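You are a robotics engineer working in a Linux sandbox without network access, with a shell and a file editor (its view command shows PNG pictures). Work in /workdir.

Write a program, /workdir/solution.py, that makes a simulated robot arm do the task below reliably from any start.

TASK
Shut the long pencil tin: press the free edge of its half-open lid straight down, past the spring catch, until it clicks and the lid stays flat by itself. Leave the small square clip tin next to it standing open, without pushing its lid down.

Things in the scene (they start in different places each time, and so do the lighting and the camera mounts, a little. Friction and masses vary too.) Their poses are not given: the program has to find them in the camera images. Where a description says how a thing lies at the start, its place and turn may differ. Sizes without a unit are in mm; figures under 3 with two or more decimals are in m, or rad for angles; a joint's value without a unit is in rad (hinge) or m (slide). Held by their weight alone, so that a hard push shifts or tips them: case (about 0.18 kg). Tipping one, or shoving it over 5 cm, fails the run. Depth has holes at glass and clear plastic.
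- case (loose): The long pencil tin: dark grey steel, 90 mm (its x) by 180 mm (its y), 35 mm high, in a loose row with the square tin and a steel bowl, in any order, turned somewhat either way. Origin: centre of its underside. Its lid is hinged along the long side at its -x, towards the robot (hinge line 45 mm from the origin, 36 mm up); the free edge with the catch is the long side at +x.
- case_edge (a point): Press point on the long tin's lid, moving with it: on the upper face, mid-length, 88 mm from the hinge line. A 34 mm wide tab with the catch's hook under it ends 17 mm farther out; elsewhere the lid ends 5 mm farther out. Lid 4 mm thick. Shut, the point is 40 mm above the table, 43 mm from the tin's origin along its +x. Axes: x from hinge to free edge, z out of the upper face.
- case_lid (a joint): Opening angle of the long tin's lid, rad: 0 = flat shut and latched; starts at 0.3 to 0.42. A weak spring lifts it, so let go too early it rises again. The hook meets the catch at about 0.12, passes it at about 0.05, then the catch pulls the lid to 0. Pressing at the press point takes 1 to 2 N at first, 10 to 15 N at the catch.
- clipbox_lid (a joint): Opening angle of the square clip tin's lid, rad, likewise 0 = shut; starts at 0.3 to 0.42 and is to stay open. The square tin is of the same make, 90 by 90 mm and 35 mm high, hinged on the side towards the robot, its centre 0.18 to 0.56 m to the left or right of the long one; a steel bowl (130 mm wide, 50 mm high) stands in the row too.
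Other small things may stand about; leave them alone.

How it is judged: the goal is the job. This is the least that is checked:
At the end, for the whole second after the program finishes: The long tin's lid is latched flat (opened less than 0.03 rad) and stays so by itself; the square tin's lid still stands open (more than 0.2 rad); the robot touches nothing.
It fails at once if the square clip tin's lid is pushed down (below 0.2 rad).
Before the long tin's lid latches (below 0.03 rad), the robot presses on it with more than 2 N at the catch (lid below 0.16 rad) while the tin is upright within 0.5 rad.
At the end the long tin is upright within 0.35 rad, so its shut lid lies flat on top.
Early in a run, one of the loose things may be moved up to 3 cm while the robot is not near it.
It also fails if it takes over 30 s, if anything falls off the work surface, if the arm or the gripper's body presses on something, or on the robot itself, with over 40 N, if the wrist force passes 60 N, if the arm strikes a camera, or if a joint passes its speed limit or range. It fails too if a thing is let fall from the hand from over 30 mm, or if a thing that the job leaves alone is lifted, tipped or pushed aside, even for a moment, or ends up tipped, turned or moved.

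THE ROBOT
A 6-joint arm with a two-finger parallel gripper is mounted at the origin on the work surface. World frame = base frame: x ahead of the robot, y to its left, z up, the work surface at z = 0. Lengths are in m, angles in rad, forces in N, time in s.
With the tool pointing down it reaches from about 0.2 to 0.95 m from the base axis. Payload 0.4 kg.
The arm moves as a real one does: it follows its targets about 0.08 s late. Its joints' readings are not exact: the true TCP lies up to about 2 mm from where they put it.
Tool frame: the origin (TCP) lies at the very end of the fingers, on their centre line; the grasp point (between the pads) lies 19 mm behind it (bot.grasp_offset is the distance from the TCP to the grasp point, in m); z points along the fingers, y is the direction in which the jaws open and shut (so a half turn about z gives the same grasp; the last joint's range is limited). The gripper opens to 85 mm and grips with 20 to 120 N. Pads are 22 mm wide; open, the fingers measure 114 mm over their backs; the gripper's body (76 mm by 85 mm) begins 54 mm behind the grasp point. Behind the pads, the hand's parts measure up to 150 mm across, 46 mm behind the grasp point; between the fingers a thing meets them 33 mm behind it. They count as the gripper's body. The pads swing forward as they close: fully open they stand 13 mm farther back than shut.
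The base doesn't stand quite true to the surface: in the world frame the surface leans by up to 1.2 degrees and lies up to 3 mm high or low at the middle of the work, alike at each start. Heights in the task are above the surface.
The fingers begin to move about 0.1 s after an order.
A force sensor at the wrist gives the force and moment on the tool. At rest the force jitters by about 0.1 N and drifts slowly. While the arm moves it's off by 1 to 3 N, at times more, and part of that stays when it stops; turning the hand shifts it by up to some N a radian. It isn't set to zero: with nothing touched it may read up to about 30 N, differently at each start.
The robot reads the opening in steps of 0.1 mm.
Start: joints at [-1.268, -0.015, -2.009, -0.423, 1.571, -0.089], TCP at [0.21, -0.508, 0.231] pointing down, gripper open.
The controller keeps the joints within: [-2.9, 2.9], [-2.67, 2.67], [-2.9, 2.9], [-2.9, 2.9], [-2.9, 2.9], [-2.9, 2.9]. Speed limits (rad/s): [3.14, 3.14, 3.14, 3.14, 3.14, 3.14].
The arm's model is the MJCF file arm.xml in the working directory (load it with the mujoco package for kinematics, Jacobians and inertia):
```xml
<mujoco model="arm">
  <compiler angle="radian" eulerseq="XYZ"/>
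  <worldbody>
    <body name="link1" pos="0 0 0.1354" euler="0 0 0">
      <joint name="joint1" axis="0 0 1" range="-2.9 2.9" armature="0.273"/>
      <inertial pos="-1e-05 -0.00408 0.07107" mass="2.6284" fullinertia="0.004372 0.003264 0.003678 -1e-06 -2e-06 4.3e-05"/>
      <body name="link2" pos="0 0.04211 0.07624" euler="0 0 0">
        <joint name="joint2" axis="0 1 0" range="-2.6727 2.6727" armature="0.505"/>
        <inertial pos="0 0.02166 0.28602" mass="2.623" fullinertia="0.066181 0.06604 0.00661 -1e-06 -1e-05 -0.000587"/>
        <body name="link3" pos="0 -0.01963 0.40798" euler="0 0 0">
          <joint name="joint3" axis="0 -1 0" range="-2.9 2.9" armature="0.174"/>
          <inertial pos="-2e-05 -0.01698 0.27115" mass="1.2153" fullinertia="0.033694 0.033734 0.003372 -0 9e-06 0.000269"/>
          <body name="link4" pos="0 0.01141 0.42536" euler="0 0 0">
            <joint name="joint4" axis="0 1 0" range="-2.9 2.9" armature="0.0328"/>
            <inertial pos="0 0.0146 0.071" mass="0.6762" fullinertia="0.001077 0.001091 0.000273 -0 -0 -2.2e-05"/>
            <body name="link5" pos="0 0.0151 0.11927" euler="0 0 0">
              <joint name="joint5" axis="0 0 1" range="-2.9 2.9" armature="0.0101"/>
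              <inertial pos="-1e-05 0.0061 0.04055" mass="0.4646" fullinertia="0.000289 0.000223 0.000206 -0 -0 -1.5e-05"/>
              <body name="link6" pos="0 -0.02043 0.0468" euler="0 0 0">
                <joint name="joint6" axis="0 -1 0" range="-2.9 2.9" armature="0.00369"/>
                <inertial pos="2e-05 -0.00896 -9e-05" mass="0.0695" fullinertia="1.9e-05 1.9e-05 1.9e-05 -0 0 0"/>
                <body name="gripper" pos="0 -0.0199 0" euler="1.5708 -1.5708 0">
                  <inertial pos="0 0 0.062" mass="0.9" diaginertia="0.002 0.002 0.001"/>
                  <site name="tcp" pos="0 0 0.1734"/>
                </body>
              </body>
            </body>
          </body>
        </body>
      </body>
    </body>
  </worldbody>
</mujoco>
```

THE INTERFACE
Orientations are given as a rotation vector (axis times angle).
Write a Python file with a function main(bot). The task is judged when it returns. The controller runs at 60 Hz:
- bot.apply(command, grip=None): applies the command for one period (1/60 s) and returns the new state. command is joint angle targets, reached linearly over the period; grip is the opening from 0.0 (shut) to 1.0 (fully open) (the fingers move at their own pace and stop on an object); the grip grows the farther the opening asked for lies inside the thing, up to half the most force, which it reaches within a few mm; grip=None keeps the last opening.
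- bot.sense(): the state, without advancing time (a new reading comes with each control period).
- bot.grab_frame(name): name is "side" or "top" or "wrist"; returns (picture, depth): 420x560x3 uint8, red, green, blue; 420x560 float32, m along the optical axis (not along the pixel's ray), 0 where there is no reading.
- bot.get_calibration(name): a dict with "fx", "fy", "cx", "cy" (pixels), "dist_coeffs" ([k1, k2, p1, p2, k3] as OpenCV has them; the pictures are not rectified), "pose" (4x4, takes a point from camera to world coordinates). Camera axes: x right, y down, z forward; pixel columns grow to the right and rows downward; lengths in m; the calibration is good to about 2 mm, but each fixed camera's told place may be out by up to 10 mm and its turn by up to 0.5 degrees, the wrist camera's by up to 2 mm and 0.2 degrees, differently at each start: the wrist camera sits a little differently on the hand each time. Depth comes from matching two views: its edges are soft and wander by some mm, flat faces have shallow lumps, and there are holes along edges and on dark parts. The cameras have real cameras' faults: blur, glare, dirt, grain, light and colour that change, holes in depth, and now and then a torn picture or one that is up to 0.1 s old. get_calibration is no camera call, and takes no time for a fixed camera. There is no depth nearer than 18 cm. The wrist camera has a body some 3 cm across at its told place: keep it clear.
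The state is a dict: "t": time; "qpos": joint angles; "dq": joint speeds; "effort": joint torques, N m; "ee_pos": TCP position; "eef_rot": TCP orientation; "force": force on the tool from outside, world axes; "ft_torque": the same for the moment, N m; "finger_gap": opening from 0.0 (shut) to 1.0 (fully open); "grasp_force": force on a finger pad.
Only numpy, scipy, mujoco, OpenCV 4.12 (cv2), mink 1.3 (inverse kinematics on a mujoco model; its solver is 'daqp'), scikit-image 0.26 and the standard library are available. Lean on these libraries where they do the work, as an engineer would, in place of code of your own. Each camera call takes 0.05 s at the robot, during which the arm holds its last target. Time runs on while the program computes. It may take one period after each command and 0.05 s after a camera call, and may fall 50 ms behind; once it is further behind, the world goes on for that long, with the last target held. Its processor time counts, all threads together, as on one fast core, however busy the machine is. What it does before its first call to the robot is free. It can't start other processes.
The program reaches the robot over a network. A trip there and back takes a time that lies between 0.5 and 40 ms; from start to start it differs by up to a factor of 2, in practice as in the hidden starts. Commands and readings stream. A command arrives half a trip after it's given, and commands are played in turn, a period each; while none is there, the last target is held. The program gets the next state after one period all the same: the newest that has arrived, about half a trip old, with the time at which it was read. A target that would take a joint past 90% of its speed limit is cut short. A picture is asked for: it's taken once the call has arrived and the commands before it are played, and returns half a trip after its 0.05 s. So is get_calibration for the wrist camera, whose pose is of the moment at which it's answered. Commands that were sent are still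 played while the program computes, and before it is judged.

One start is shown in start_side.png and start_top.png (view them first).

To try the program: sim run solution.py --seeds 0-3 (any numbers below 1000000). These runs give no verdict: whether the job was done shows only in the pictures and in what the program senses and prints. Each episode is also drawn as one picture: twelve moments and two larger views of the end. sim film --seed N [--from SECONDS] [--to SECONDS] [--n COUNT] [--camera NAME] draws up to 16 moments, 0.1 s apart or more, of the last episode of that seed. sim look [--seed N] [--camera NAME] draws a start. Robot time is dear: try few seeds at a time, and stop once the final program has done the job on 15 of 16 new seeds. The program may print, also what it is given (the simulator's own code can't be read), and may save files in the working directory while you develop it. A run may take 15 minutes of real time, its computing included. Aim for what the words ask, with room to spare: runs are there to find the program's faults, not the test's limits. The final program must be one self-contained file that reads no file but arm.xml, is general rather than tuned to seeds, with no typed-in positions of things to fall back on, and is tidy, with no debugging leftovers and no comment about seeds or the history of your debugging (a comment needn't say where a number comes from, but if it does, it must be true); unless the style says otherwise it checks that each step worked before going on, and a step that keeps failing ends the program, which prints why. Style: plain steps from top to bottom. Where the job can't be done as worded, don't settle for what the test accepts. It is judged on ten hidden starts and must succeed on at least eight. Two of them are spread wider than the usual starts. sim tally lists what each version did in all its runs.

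View /workdir/start_side.png

View /workdir/start_top.png

```bash
cd /workdir; ls -la; sim --help; sim run --help; sim look --help; nproc
```

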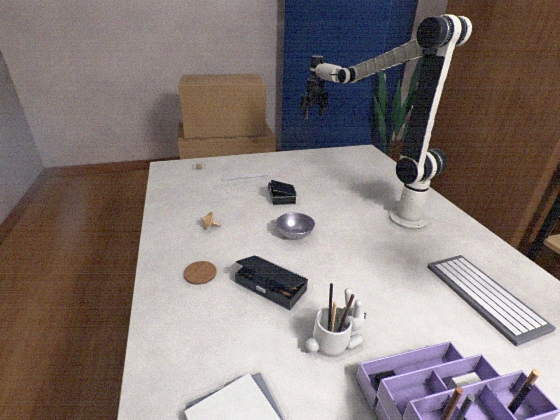

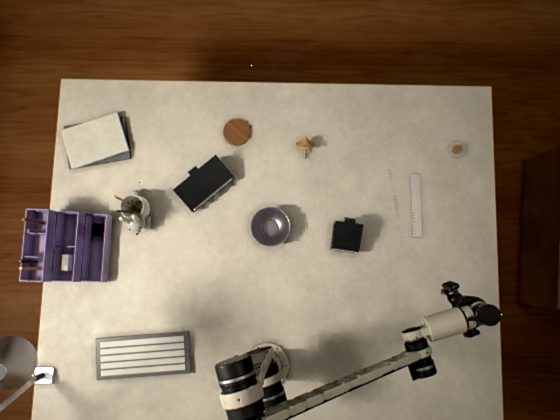

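```text
total 728
drwxr-xr-x  3 agent agent   4096 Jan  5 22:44 .
drwxr-xr-x 23 root  root    4096 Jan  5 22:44 ..
-rw-r--r--  1 agent agent   2070 Jan  1  1970 arm.xml
drwxr-xr-x  2 agent agent   4096 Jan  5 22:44 pics
-rw-r--r--  1 agent agent 452799 Jan  1  1970 start_side.png
-rw-r--r--  1 agent agent 273905 Jan  1  1970 start_top.png
usage: sim [-h] {run,look,film,tally} ...

positional arguments:
  {run,look,film,tally}

options:
  -h, --help            show this help message and exit
usage: sim run [-h] [--seeds SEEDS] [--film] program

positional arguments:
  program

options:
  -h, --help     show this help message and exit
  --seeds SEEDS
  --film
usage: sim look [-h] [--seed SEED] [--camera CAMERA]

options:
  -h, --help       show this help message and exit
  --seed SEED
  --camera CAMERA
4
```

```bash
cd /workdir; for s in 1 2 3 4 5 6 7 8; do sim look --seed $s --camera top; done; sim look --seed 1 --camera wrist; ls pics; sim tally
```

```text
picture: /workdir/pics/look_1.png
picture: /workdir/pics/look_2.png
picture: /workdir/pics/look_3.png
picture: /workdir/pics/look_4.png
picture: /workdir/pics/look_5.png
picture: /workdir/pics/look_6.png
picture: /workdir/pics/look_7.png
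picture: /workdir/pics/look_8.png
picture: /workdir/pics/look_9.png
look_1.png
look_2.png
look_3.png
look_4.png
look_5.png
look_6.png
look_7.png
look_8.png
look_9.png
no runs yet
```

```bash
cd /workdir; python3 -c "
import cv2,numpy as np
I=[cv2.imread(f'pics/look_{i}.png') for i in range(1,10)]
print([i.shape for i in I])
I=[cv2.resize(i,(560,420)) for i in I]
cv2.imwrite('m.png',np.vstack([np.hstack(I[i:i+3]) for i in (0,3,6)]))"
```

View /workdir/m.png

```text
[(420, 560, 3), (420, 560, 3), (420, 560, 3), (420, 560, 3), (420, 560, 3), (420, 560, 3), (420, 560, 3), (420, 560, 3), (420, 560, 3)]
```

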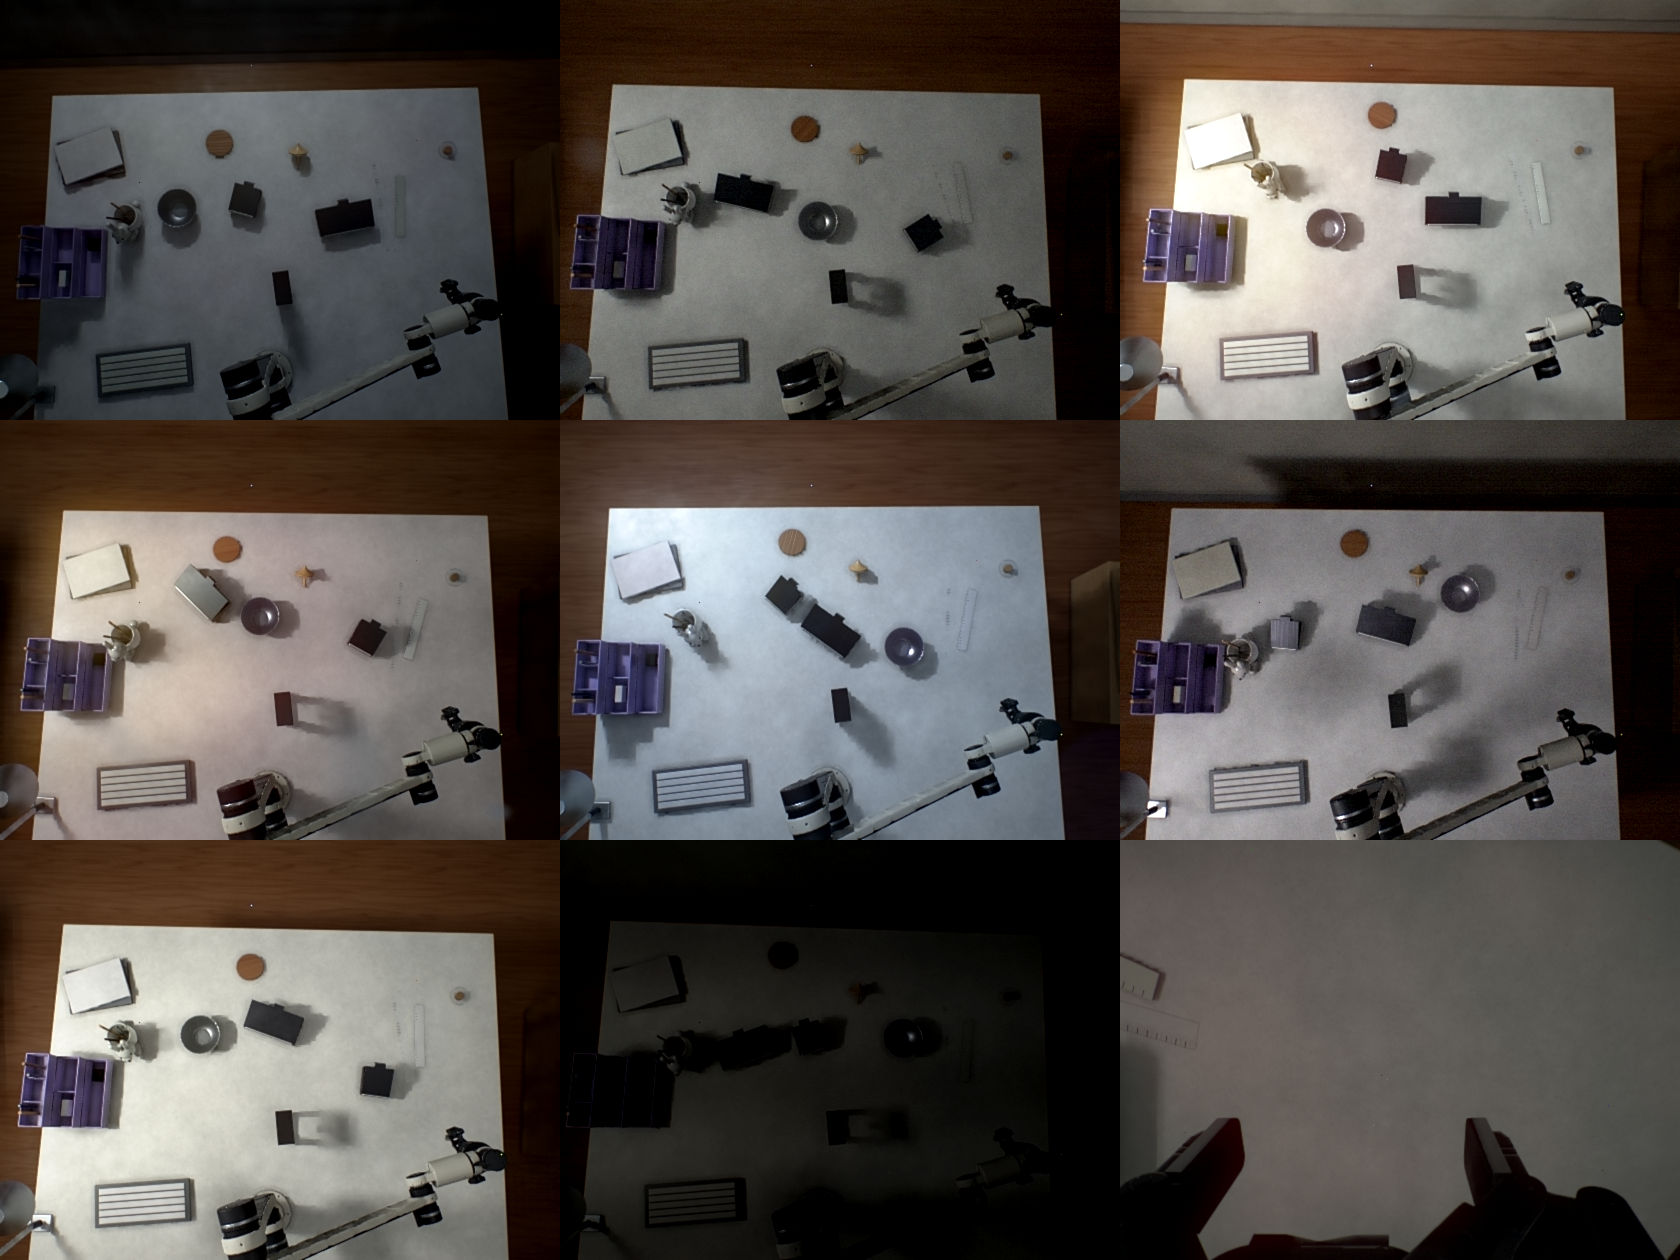

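```bash
cd /workdir; mkdir -p data; cat > probe.py <<'E'
import numpy as np, pickle, time, os
def main(bot):
    out={'s':bot.sense()}
    for n in ('top','side','wrist'):
        out[n]=(bot.get_calibration(n),[bot.grab_frame(n) for _ in range(5 if n!='wrist' else 1)])
    k=len(os.listdir('data'))
    pickle.dump(out,open(f'data/p{time.time_ns()}.pk','wb'))
    print(out['s'],bot.grasp_offset,[out[n][0] for n in ('top','side','wrist')])
E
sim run probe.py --seeds 1; for s in 4 5 8; do sim run probe.py --seeds $s | tail -n 3 | cut -c1-200; done; ls data; sim look --seed 3 --camera side
```

```text
seed 1: ran (1.96 s)
  peaks (forces smoothed over 0.04 s; joint_speed as a share of its limit): {'wrist_N': 0.01, 'joint_speed': 0.0}
  printed:
    {'t': 0.0, 'qpos': array([-1.26648721, -0.01503037, -2.01220723, -0.41897054,  1.57194765,
           -0.08918235]), 'dq': array([-4.74645200e-04, -8.74632414e-05, -2.26675569e-03, -4.69101292e-04,
            2.65028971e-03,  1.62869165e-03]), 'effort': array([-7.88192901e-02, -1.68209703e+01,  1.36275405e+01, -2.82451794e+00,
           -2.96678797e-03,  9.22652902e-03]), 'ee_pos': array([ 0.21046228, -0.50580473,  0.22869978]), 'eef_rot': array([-2.60820749,  1.74126226,  0.00791835]), 'force': array([  2.20672679, -13.76816921,  -6.28419346]), 'ft_torque': array([0.04417752, 0.00827496, 0.01728246]), 'grasp_force': 0.0, 'finger_gap': 0.9999999999999999} 0.0187 [{'fx': 470.39125, 'fy': 470.39125, 'cx': 279.5, 'cy': 209.5, 'dist_coeffs': array([0., 0., 0., 0., 0.]), 'pose': array([[-0.01978472, -0.98733313,  0.15742257,  0.269037  ],
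           [-0.99967796,  0.02203812,  0.01258152, -0.04471872],
           [-0.01589145, -0.15712295, -0.98745118,  1.56188702],
           [ 0.        ,  0.        ,  0.        ,  1.        ]])}, {'fx': 344.3475, 'fy': 343.9275, 'cx': 276.805, 'cy': 211.69625, 'dist_coeffs': array([-0.05248,  0.06424,  0.00052,  0.00041, -0.0226 ]), 'pose': array([[-0.9636312 ,  0.15133616, -0.22025502,  0.7647807 ],
           [ 0.26656023,  0.48576492, -0.83245305,  0.9245543 ],
           [-0.01898808, -0.86088896, -0.50843844,  0.65703873],
           [ 0.        ,  0.        ,  0.        ,  1.        ]])}, {'fx': 381.82666666666665, 'fy': 382.95833333333337, 'cx': 279.5, 'cy': 209.5, 'dist_coeffs': array([-0.07777,  0.055  ,  0.     ,  0.     ,  0.     ]), 'pose': array([[-9.23417119e-01, -3.66588936e-01, -1.13637042e-01,
             2.23515222e-01],
           [-3.83797226e-01,  8.81457641e-01,  2.75194690e-01,
            -5.80932650e-01],
           [-7.17089625e-04,  2.97733069e-01, -9.54648891e-01,
             3.70776485e-01],
           [ 0.00000000e+00,  0.00000000e+00,  0.00000000e+00,
             1.00000000e+00]])}]
1 run
           [ 0.00000000e+00,  0.00000000e+00,  0.00000000e+00,
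             1.00000000e+00]])}]
1 run
           [ 0.00000000e+00,  0.00000000e+00,  0.00000000e+00,
             1.00000000e+00]])}]
1 run
           [ 0.00000000e+00,  0.00000000e+00,  0.00000000e+00,
             1.00000000e+00]])}]
1 run
p1799215578832361079.pk
p1799215586103974900.pk
p1799215593528203971.pk
p1799215601220992723.pk
picture: /workdir/pics/look_10.png
```

```bash
cd /workdir; cat > v.py <<'E'
import pickle,glob,cv2,numpy as np
def cloud(c,d):
    K=np.array([[c['fx'],0,c['cx']],[0,c['fy'],c['cy']],[0,0,1]])
    u,v=np.meshgrid(np.arange(560.),np.arange(420.))
    r=cv2.undistortPoints(np.stack([u,v],-1).reshape(-1,1,2),K,c['dist_coeffs']).reshape(420,560,2)
    P=np.dstack([r*d[...,None],d]);return P@c['pose'][:3,:3].T+c['pose'][:3,3]
def col(z,d,lo=-.02,hi=.13):
    im=cv2.applyColorMap(np.clip((z-lo)/(hi-lo)*255,0,255).astype('u1'),cv2.COLORMAP_TURBO);im[d==0]=0;return im
if __name__=='__main__':
  rows=[]
  for f in sorted(glob.glob('data/p*.pk')):
    o=pickle.load(open(f,'rb'));r=[]
    for n in('top','side'):
        c,fr=o[n];d=fr[0][1];r.append(col(cloud(c,d)[...,2],d))
    r.append(fr[0][0][...,::-1]);rows.append(np.hstack(r))
  cv2.imwrite('m.png',np.vstack(rows))
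E
python3 v.py
```

View /workdir/m.png

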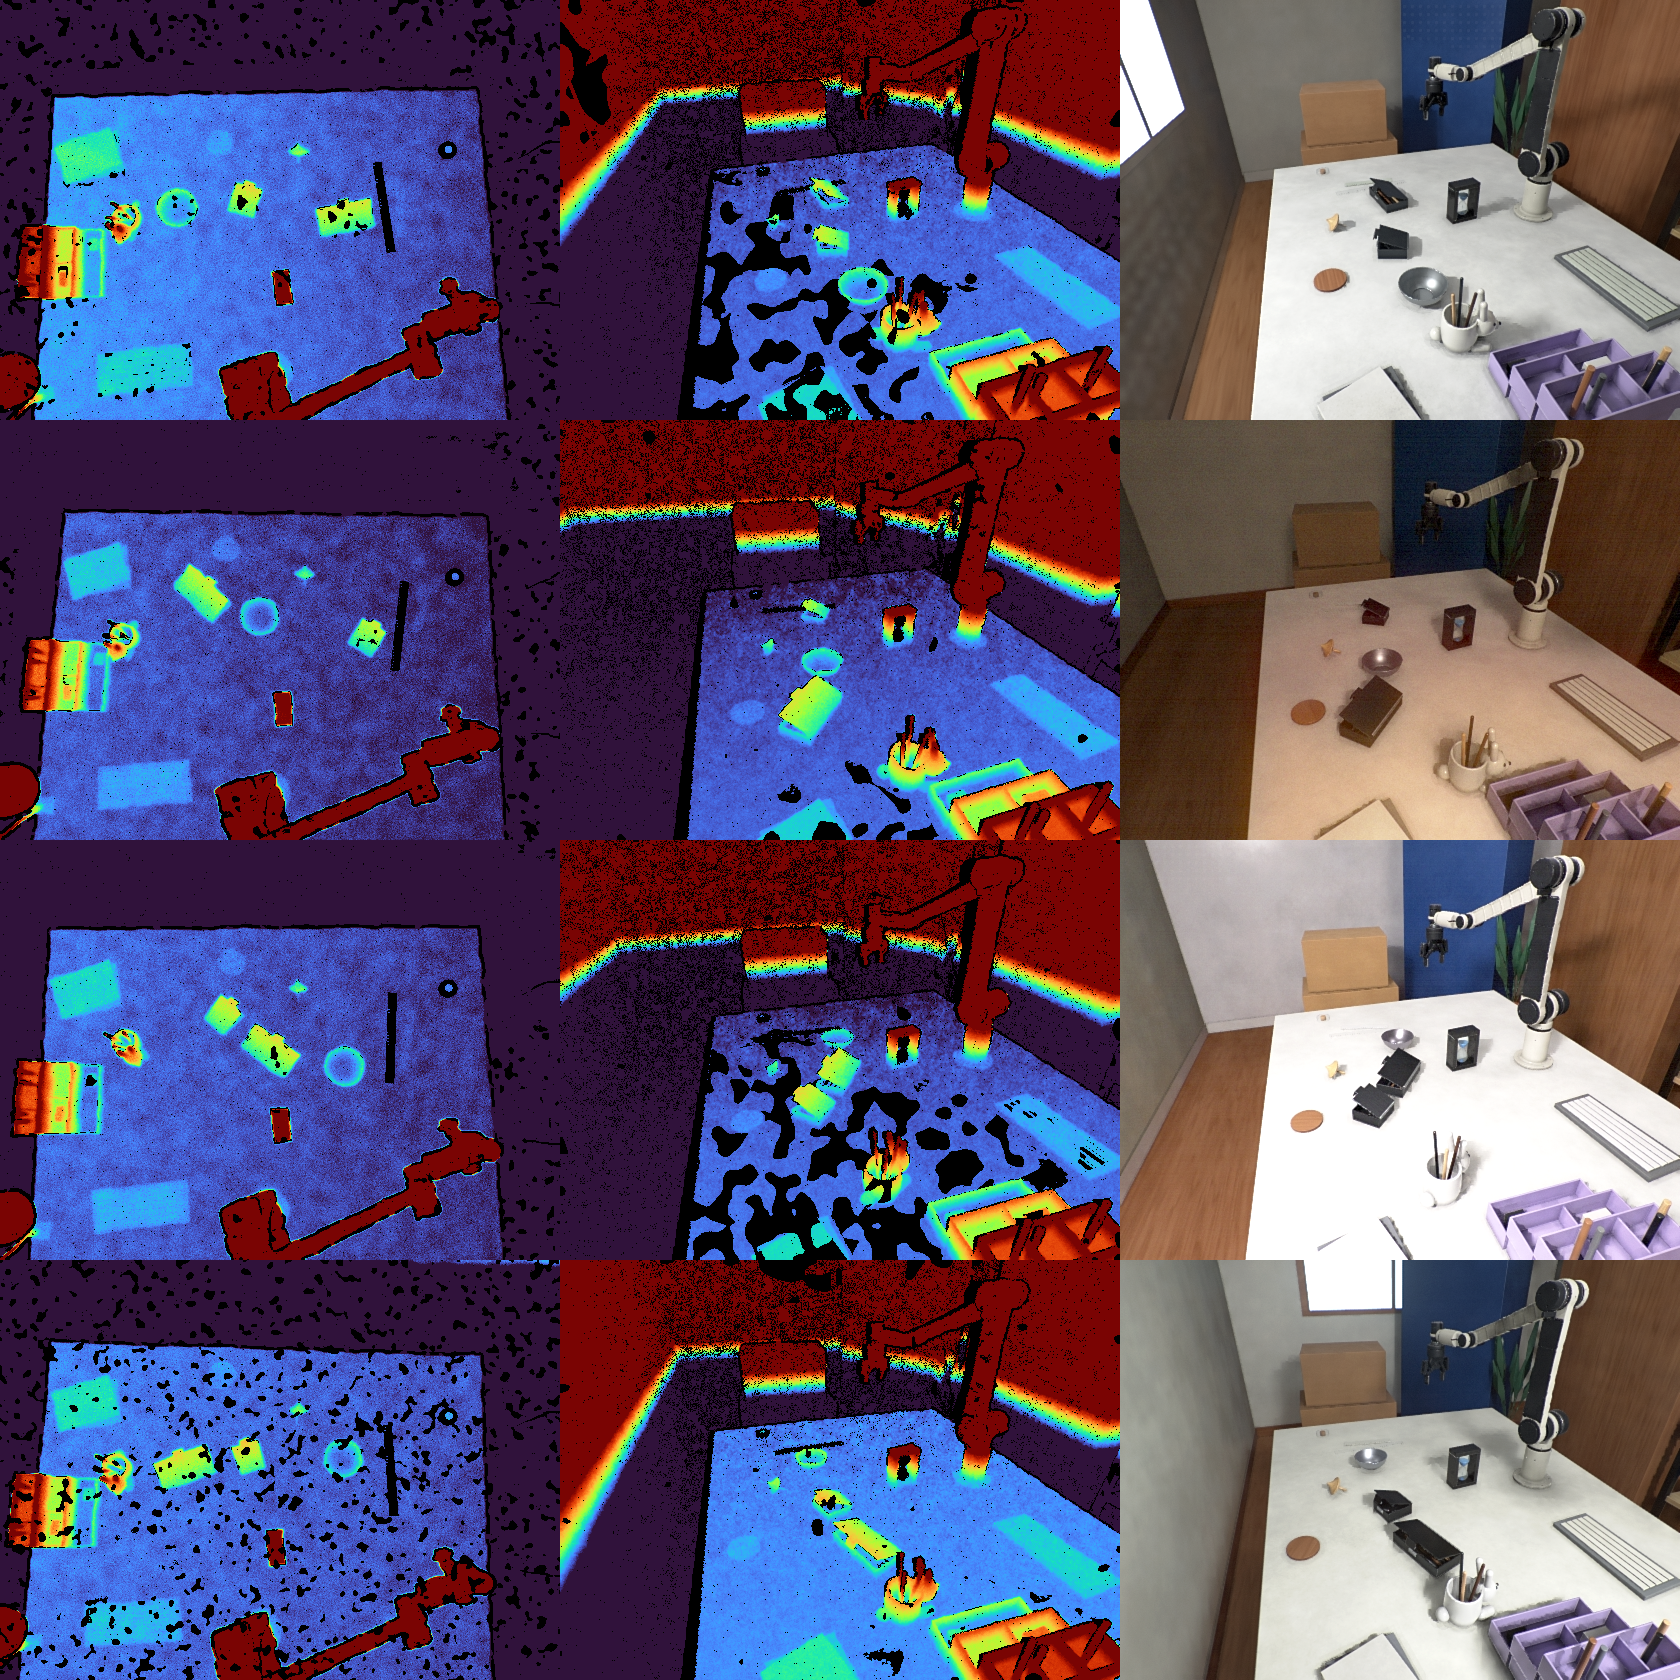

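```bash
cd /workdir; cat > solution.py <<'E'
"""Shut the long pencil tin: find it in depth, press its lid down, check that it stays."""
from collections import namedtuple

import cv2
import mink
import mujoco
import numpy as np

DT = 1 / 60

# The tin, in its own frame (x from the hinge to the catch).
HINGE_X, HINGE_Z = -0.045, 0.036
LID_WIDTH, LID_LENGTH, LID_THICKNESS = 0.093, 0.180, 0.004
TAB_REACH, TAB_WIDTH = 0.105, 0.034
SHUT_HEIGHT = HINGE_Z + LID_THICKNESS
START_ANGLE = 0.36

# Seeing.
MAX_MISFIT = 0.016       # rms height error above which a match is not the tin
FLAT_ANGLE = 0.06        # an unlatched lid rests on the catch at 0.12 or rises farther

# Moving. Heights are those of the TCP above the table.
TRAVEL_HEIGHT, LOOK_HEIGHT, HOVER_HEIGHT = 0.27, 0.15, 0.10
LOOK_X = -0.02           # keeps the fingers out of the wrist camera's view of the lid
# The sloping lid meets the outer edge of the 22 mm wide fingertips. That edge has to
# stay inside the tin's front wall (x = 0.045), or the press would tip the tin.
PRESS_X = 0.040 - 0.011
STOP_FORCE = 24.0        # well over what the catch takes

Tin = namedtuple("Tin", "xy yaw angle misfit")


class StepFailed(Exception):
    pass


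# ---------------------------------------------------------------- seeing

def point_cloud(bot, camera, frames):
    """World points from the per-pixel median of several depth pictures."""
    cal = bot.get_calibration(camera)
    stack = np.sort([bot.grab_frame(camera)[1] for _ in range(frames)], axis=0)
    readings = (stack > 0).sum(axis=0)
    v, u = np.nonzero(readings >= 2)
    depth = stack[frames - 1 - readings[v, u] // 2, v, u]
    matrix = np.array([[cal["fx"], 0, cal["cx"]], [0, cal["fy"], cal["cy"]], [0, 0, 1]])
    pixels = np.stack([u, v], axis=1).astype(float)[:, None]
    rays = cv2.undistortPoints(pixels, matrix, np.asarray(cal["dist_coeffs"]))[:, 0]
    pose = np.asarray(cal["pose"])
    return np.c_[rays * depth[:, None], depth] @ pose[:3, :3].T + pose[:3, 3]


def fit_table(points):
    """The table's plane (a, b, c), with z = a x + b y + c."""
    near = points[np.abs(points[:, 2]) < 0.04][::5]
    if len(near) < 500:
        raise StepFailed("too little of the table shows in depth")
    basis = np.c_[near[:, :2], np.ones(len(near))]
    plane = np.array([0, 0, np.median(near[:, 2])])
    for band in (0.02, 0.012, 0.008, 0.005, 0.005):
        on = np.abs(near[:, 2] - basis @ plane) < band
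        plane = np.linalg.lstsq(basis[on], near[on, 2], rcond=None)[0]
    return plane


def above_table(points, table):
    """The points, with the height above the table in place of z."""
    return np.c_[points[:, :2], points[:, 2] - points[:, :2] @ table[:2] - table[2]]


def turn(yaw):
    return np.array([[np.cos(yaw), -np.sin(yaw)], [np.sin(yaw), np.cos(yaw)]])


def tin_template(yaw, angle, cell):
    """The tin's height map, and a mask over the tin and a rim of table around it."""
    half = int(0.13 / cell)
    axis = np.arange(-half, half + 1) * cell
    grid = np.stack(np.meshgrid(axis, axis, indexing="ij"), axis=-1) @ turn(yaw)
    x, y = grid[..., 0], np.abs(grid[..., 1])
    along = (x - HINGE_X + LID_THICKNESS * np.sin(angle)) / np.cos(angle)
    reach = np.where(y < TAB_WIDTH / 2, TAB_REACH, LID_WIDTH)
    lid = (along > 0) & (along < reach) & (y < LID_LENGTH / 2)
    height = lid * (HINGE_Z + along * np.sin(angle) + LID_THICKNESS * np.cos(angle))
    mask = (np.abs(x) < -HINGE_X + 0.022) & (y < LID_LENGTH / 2 + 0.02)
    return height.astype(np.float32), mask.astype(np.float32)


def match_tin(points, centre, span, cell, yaws, angles):
    """The tin that fits the points' heights best, within span of centre."""
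    half = int((span + 0.13) / cell)
    size = 2 * half + 1
    index = np.rint((points[:, :2] - centre) / cell).astype(int) + half
    keep = ((index >= 0) & (index < size)).all(axis=1) & (points[:, 2] > -0.03)
    flat = index[keep] @ [size, 1]
    count = np.bincount(flat, minlength=size * size)
    total = np.bincount(flat, points[keep, 2].clip(0, 0.12), size * size)
    height = (total / count.clip(1)).reshape(size, size).astype(np.float32)
    seen = (count > 0).reshape(size, size).astype(np.float32)

    def slide(image, kernel):
        return cv2.matchTemplate(image, kernel, cv2.TM_CCORR)

    best = Tin(centre, 0.0, 0.0, np.inf)
    for yaw in yaws:
        for angle in angles:
            model, mask = tin_template(yaw, angle, cell)
            lid_seen = slide(seen, model ** 2)
            error = slide(height ** 2, mask) - 2 * slide(height, model) + lid_seen
            misfit = np.sqrt(error.clip(0) / slide(seen, mask).clip(1))
            misfit[lid_seen < 0.25 * (model ** 2).sum()] = np.inf
            at = np.unravel_index(misfit.argmin(), misfit.shape)
            if misfit[at] < best.misfit:
                xy = centre + (np.array(at) - len(misfit) // 2) * cell
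                best = Tin(xy, yaw, angle, float(misfit[at]))
    return best


def find_tin(bot):
    """Search the arm's reach with the top camera, adding the side camera if need be."""
    points = np.empty((0, 3))
    for camera in ("top", "top", "side"):
        cloud = point_cloud(bot, camera, 5)
        points = np.r_[points, above_table(cloud, fit_table(cloud))]
        tin = match_tin(points, np.array([0.5, 0.0]), 0.75, 0.006,
                        np.radians(np.arange(-84, 85, 6)), [START_ANGLE])
        if tin.misfit < MAX_MISFIT:
            return tin
    raise StepFailed("the fixed cameras show no long tin with a half-open lid")


def measure_tin(bot, guess):
    """The tin and the table's plane as the wrist camera sees them."""
    for _ in range(3):
        cloud = point_cloud(bot, "wrist", 5)
        table = fit_table(cloud)
        points = above_table(cloud, table)
        tin = match_tin(points, guess.xy, 0.06, 0.004,
                        guess.yaw + np.radians(np.arange(-20, 21, 4)), np.arange(0, 0.5, 0.09))
        tin = match_tin(points, tin.xy, 0.01, 0.0015,
                        tin.yaw + np.radians(np.arange(-3, 4)), [tin.angle])
        tin = match_tin(points, tin.xy, 0.01, 0.0015,
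                        [tin.yaw], tin.angle + np.arange(-4, 5) * 0.015)
        if tin.misfit < MAX_MISFIT:
            return tin, table
    raise StepFailed("the wrist camera does not show the long tin where it should be")


# ---------------------------------------------------------------- moving

class Arm:
    """Moves the TCP along straight lines, with the fingers shut and pointing down."""

    def __init__(self, bot):
        self.bot = bot
        self.config = mink.Configuration(mujoco.MjModel.from_xml_path("arm.xml"))
        self.task = mink.FrameTask("tcp", "site", position_cost=1.0, orientation_cost=0.5)
        self.config.update(np.array(bot.sense()["qpos"]))
        pose = self.config.get_transform_frame_to_world("tcp", "site").as_matrix()
        self.pos = pose[:3, 3].copy()
        self.yaw = np.arctan2(pose[1, 0], pose[0, 0])

    def step(self, pos, yaw):
        """Command a pose for one period and return the new state."""
        down = mink.SO3.from_z_radians(yaw) @ mink.SO3.from_x_radians(np.pi)
        self.task.set_target(mink.SE3.from_rotation_and_translation(down, pos))
        for _ in range(2):
            speed = mink.solve_ik(self.config, [self.task], DT, "daqp", damping=1e-5)
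            self.config.integrate_inplace(speed, DT)
        self.pos, self.yaw = pos, yaw
        return self.bot.apply(self.config.q, grip=0.0)

    def hold(self, seconds):
        return [self.step(self.pos, self.yaw) for _ in range(round(seconds / DT))]

    def move(self, pos, yaw, settle=0.3):
        start, start_yaw = self.pos, self.yaw
        seconds = 0.5 + max(np.linalg.norm(pos - start) / 0.35, abs(yaw - start_yaw) / 0.9)
        for s in np.linspace(0, 1, round(seconds / DT)):
            s = s ** 3 * (10 - 15 * s + 6 * s ** 2)
            self.step(start + s * (pos - start), start_yaw + s * (yaw - start_yaw))
        miss = np.linalg.norm(self.hold(settle)[-1]["ee_pos"] - pos)
        if miss > 0.01:
            raise StepFailed(f"the hand stopped {miss * 1000:.0f} mm from its target")

    def move_over(self, tin, table, x, height):
        """Go to a point on the tin's x axis, with the hand turned like the tin."""
        xy = tin.xy + turn(tin.yaw) @ [x, 0]
        self.move(np.r_[xy, table @ [*xy, 1] + height], tin.yaw)


def press_down(arm, table):
    """Lower the fingertips until the lid lies on the tin; return the greatest force."""
    shut_z = table @ [*arm.pos[:2], 1] + SHUT_HEIGHT
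    zero = np.mean([state["force"][2] for state in arm.hold(0.2)])
    peak = 0.0
    while peak < STOP_FORCE and arm.pos[2] > shut_z - 0.015:
        speed = np.interp(arm.pos[2] - shut_z, [0.014, 0.03], [0.006, 0.03])
        state = arm.step(arm.pos - [0, 0, speed * DT], arm.yaw)
        peak = max(peak, state["force"][2] - zero)
    return peak


# ---------------------------------------------------------------- the job

def shut_tin(bot):
    arm = Arm(bot)

    # 1. Find the long tin.
    tin = find_tin(bot)

    # 2. Travel there, high over the other things, and look with the wrist camera.
    arm.move(np.r_[arm.pos[:2], TRAVEL_HEIGHT], arm.yaw)
    arm.move_over(tin, np.zeros(3), LOOK_X, TRAVEL_HEIGHT)
    tin, table = measure_tin(bot, tin)

    # 3. Measure it again from close by.
    arm.move_over(tin, table, LOOK_X, LOOK_HEIGHT)
    tin, table = measure_tin(bot, tin)

    for _ in range(2):
        # 4. Press the lid's free edge straight down.
        arm.move_over(tin, table, PRESS_X, HOVER_HEIGHT)
        force = press_down(arm, table)

        # 5. Let go, and see whether the lid stays flat.
        arm.move_over(tin, table, PRESS_X, HOVER_HEIGHT)
        arm.move_over(tin, table, LOOK_X, LOOK_HEIGHT)
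        tin, table = measure_tin(bot, tin)
        print(f"Pressed with {force:.0f} N; the lid is now at {tin.angle:.2f} rad.")
        if tin.angle < FLAT_ANGLE:
            return
    raise StepFailed("the lid did not stay shut")


def main(bot):
    cv2.setNumThreads(1)
    try:
        shut_tin(bot)
        print("The pencil tin is shut.")
    except StepFailed as reason:
        print(f"Stopped: {reason}.")
E
cat > hook.py <<'E'

import pickle, time
_main=main
class _B:
    def __init__(s,b): s.b=b; s.log=[]; s.looks=[]
    def sense(s): return s.b.sense()
    def apply(s,q,grip=None):
        st=s.b.apply(q,grip=grip); s.log.append((st,_arm[0].pos.copy())); return st
    def get_calibration(s,n):
        c=s.b.get_calibration(n); s.looks.append(dict(n=n,c=c,fr=[],t=s.b.sense()['t'])); return c
    def grab_frame(s,n):
        f=s.b.grab_frame(n); s.looks[-1]['fr'].append(f); return f
_arm=[]
_ai=Arm.__init__
def _i(s,b): _ai(s,b); _arm.append(s)
Arm.__init__=_i
def _w(f):
    def g(b,*a):
        r=f(b,*a); t=r if isinstance(r,Tin) else r[0]
        b.looks[-1]['tin']=tuple(t)
        print(f"{b.sense()['t']:.1f}s {f.__name__} xy={np.round(t.xy*1000,1)} yaw={np.degrees(t.yaw):.1f} a={t.angle:.3f} mis={t.misfit*1000:.1f}", '' if isinstance(r,Tin) else (np.round(r[1],4), round(r[1]@[*t.xy,1]*1000,1)))
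        return r
    return g
find_tin=_w(find_tin); measure_tin=_w(measure_tin)
def main(bot):
    b=_B(bot)
    try: _main(b)
    finally:
        n=f'data/r{time.time_ns()}.pk'; print(n)
        pickle.dump((b.log,b.looks),open(n,'wb'))
E
cat > t.py <<'E'
import pickle,glob,time,numpy as np,solution as S
class B:
    def __init__(s,c,fr): s.c=c; s.fr=fr; s.i=0
    def get_calibration(s,n): return s.c
    def grab_frame(s,n): s.i+=1; return s.fr[s.i%len(s.fr)]
if __name__=='__main__':
  for f in sorted(glob.glob('data/p*.pk')):
    o=pickle.load(open(f,'rb'))
    for cam in('top','side'):
      t=time.process_time();c=S.point_cloud(B(*o[cam]),cam,5);tb=S.fit_table(c);p=S.above_table(c,tb)
      a=(np.array([.5,0]),.75,.006,np.radians(np.arange(-84,85,6)),[.36])
      r=S.match_tin(p,*a);print(cam,r,tb.round(4),time.process_time()-t)
      print('   2nd',S.match_tin(p[np.linalg.norm(p[:,:2]-r.xy,axis=1)>.11],*a))
      q=p[(p[:,0]>.25)&(p[:,0]<.9)&(p[:,1]>-.35)&(p[:,1]<.55)];print('   tall',np.sort(q[:,2])[[-1,-10,-30]])
E
python3 t.py
```

```text
top Tin(xy=array([ 0.488, -0.24 ]), yaw=np.float64(0.20943951023931956), angle=0.36, misfit=0.012005160562694073) [ 0.0004  0.0162 -0.0006] 0.5258272430000002
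   2nd Tin(xy=array([0.692, 0.624]), yaw=np.float64(0.0), angle=0.36, misfit=0.026180846616625786)
   tall [0.14980325 0.14709431 0.14553322]
side Tin(xy=array([0.554, 0.03 ]), yaw=np.float64(0.0), angle=0.36, misfit=0.018759634345769882) [-0.0006  0.0064 -0.0032] 0.534766415
   2nd Tin(xy=array([0.746, 0.588]), yaw=np.float64(1.1519173063162575), angle=0.36, misfit=0.020890725776553154)
   tall [0.16914136 0.16607342 0.15998795]
top Tin(xy=array([0.644, 0.234]), yaw=np.float64(-0.7330382858376184), angle=0.36, misfit=0.014239453710615635) [-0.0002  0.0088 -0.0101] 0.50065793
   2nd Tin(xy=array([ 0.5  , -0.348]), yaw=np.float64(0.0), angle=0.36, misfit=0.02539406158030033)
   tall [0.15177736 0.15044697 0.14931864]
side Tin(xy=array([0.65 , 0.228]), yaw=np.float64(-0.7330382858376184), angle=0.36, misfit=0.015253669582307339) [-0.0015  0.0125 -0.0075] 0.519551307
   2nd Tin(xy=array([ 0.494, -0.366]), yaw=np.float64(-0.3141592653589793), angle=0.36, misfit=0.019180843606591225)
   tall [0.16874279 0.16612045 0.16206984]
top Tin(xy=array([ 0.512, -0.012]), yaw=np.float64(-0.6283185307179586), angle=0.36, misfit=0.012654735706746578) [ 0.0022  0.0088 -0.0077] 0.5319129349999998
   2nd Tin(xy=array([0.752, 0.588]), yaw=np.float64(0.0), angle=0.36, misfit=0.026813402771949768)
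   tall [0.15128384 0.14974318 0.14815004]
side Tin(xy=array([ 0.506, -0.024]), yaw=np.float64(-0.6283185307179586), angle=0.36, misfit=0.017568247392773628) [ 0.0046  0.0129 -0.0081] 0.515877508
   2nd Tin(xy=array([0.608, 0.09 ]), yaw=np.float64(-0.6283185307179586), angle=0.36, misfit=0.01739443838596344)
   tall [0.16949998 0.16605123 0.16099588]
top Tin(xy=array([0.524, 0.258]), yaw=np.float64(0.4188790204786391), angle=0.36, misfit=0.014418690465390682) [ 0.0031  0.0081 -0.0032] 0.5401520270000004
   2nd Tin(xy=array([0.746, 0.588]), yaw=np.float64(0.0), angle=0.36, misfit=0.026809748262166977)
   tall [0.14962245 0.14728269 0.1460131 ]
side Tin(xy=array([0.512, 0.252]), yaw=np.float64(0.4188790204786391), angle=0.36, misfit=0.019389482215046883) [-0.0001  0.0044  0.0053] 0.4981586929999997
   2nd Tin(xy=array([0.74 , 0.576]), yaw=np.float64(1.2566370614359172), angle=0.36, misfit=0.020457062870264053)
   tall [0.16627651 0.16372343 0.15737825]
```

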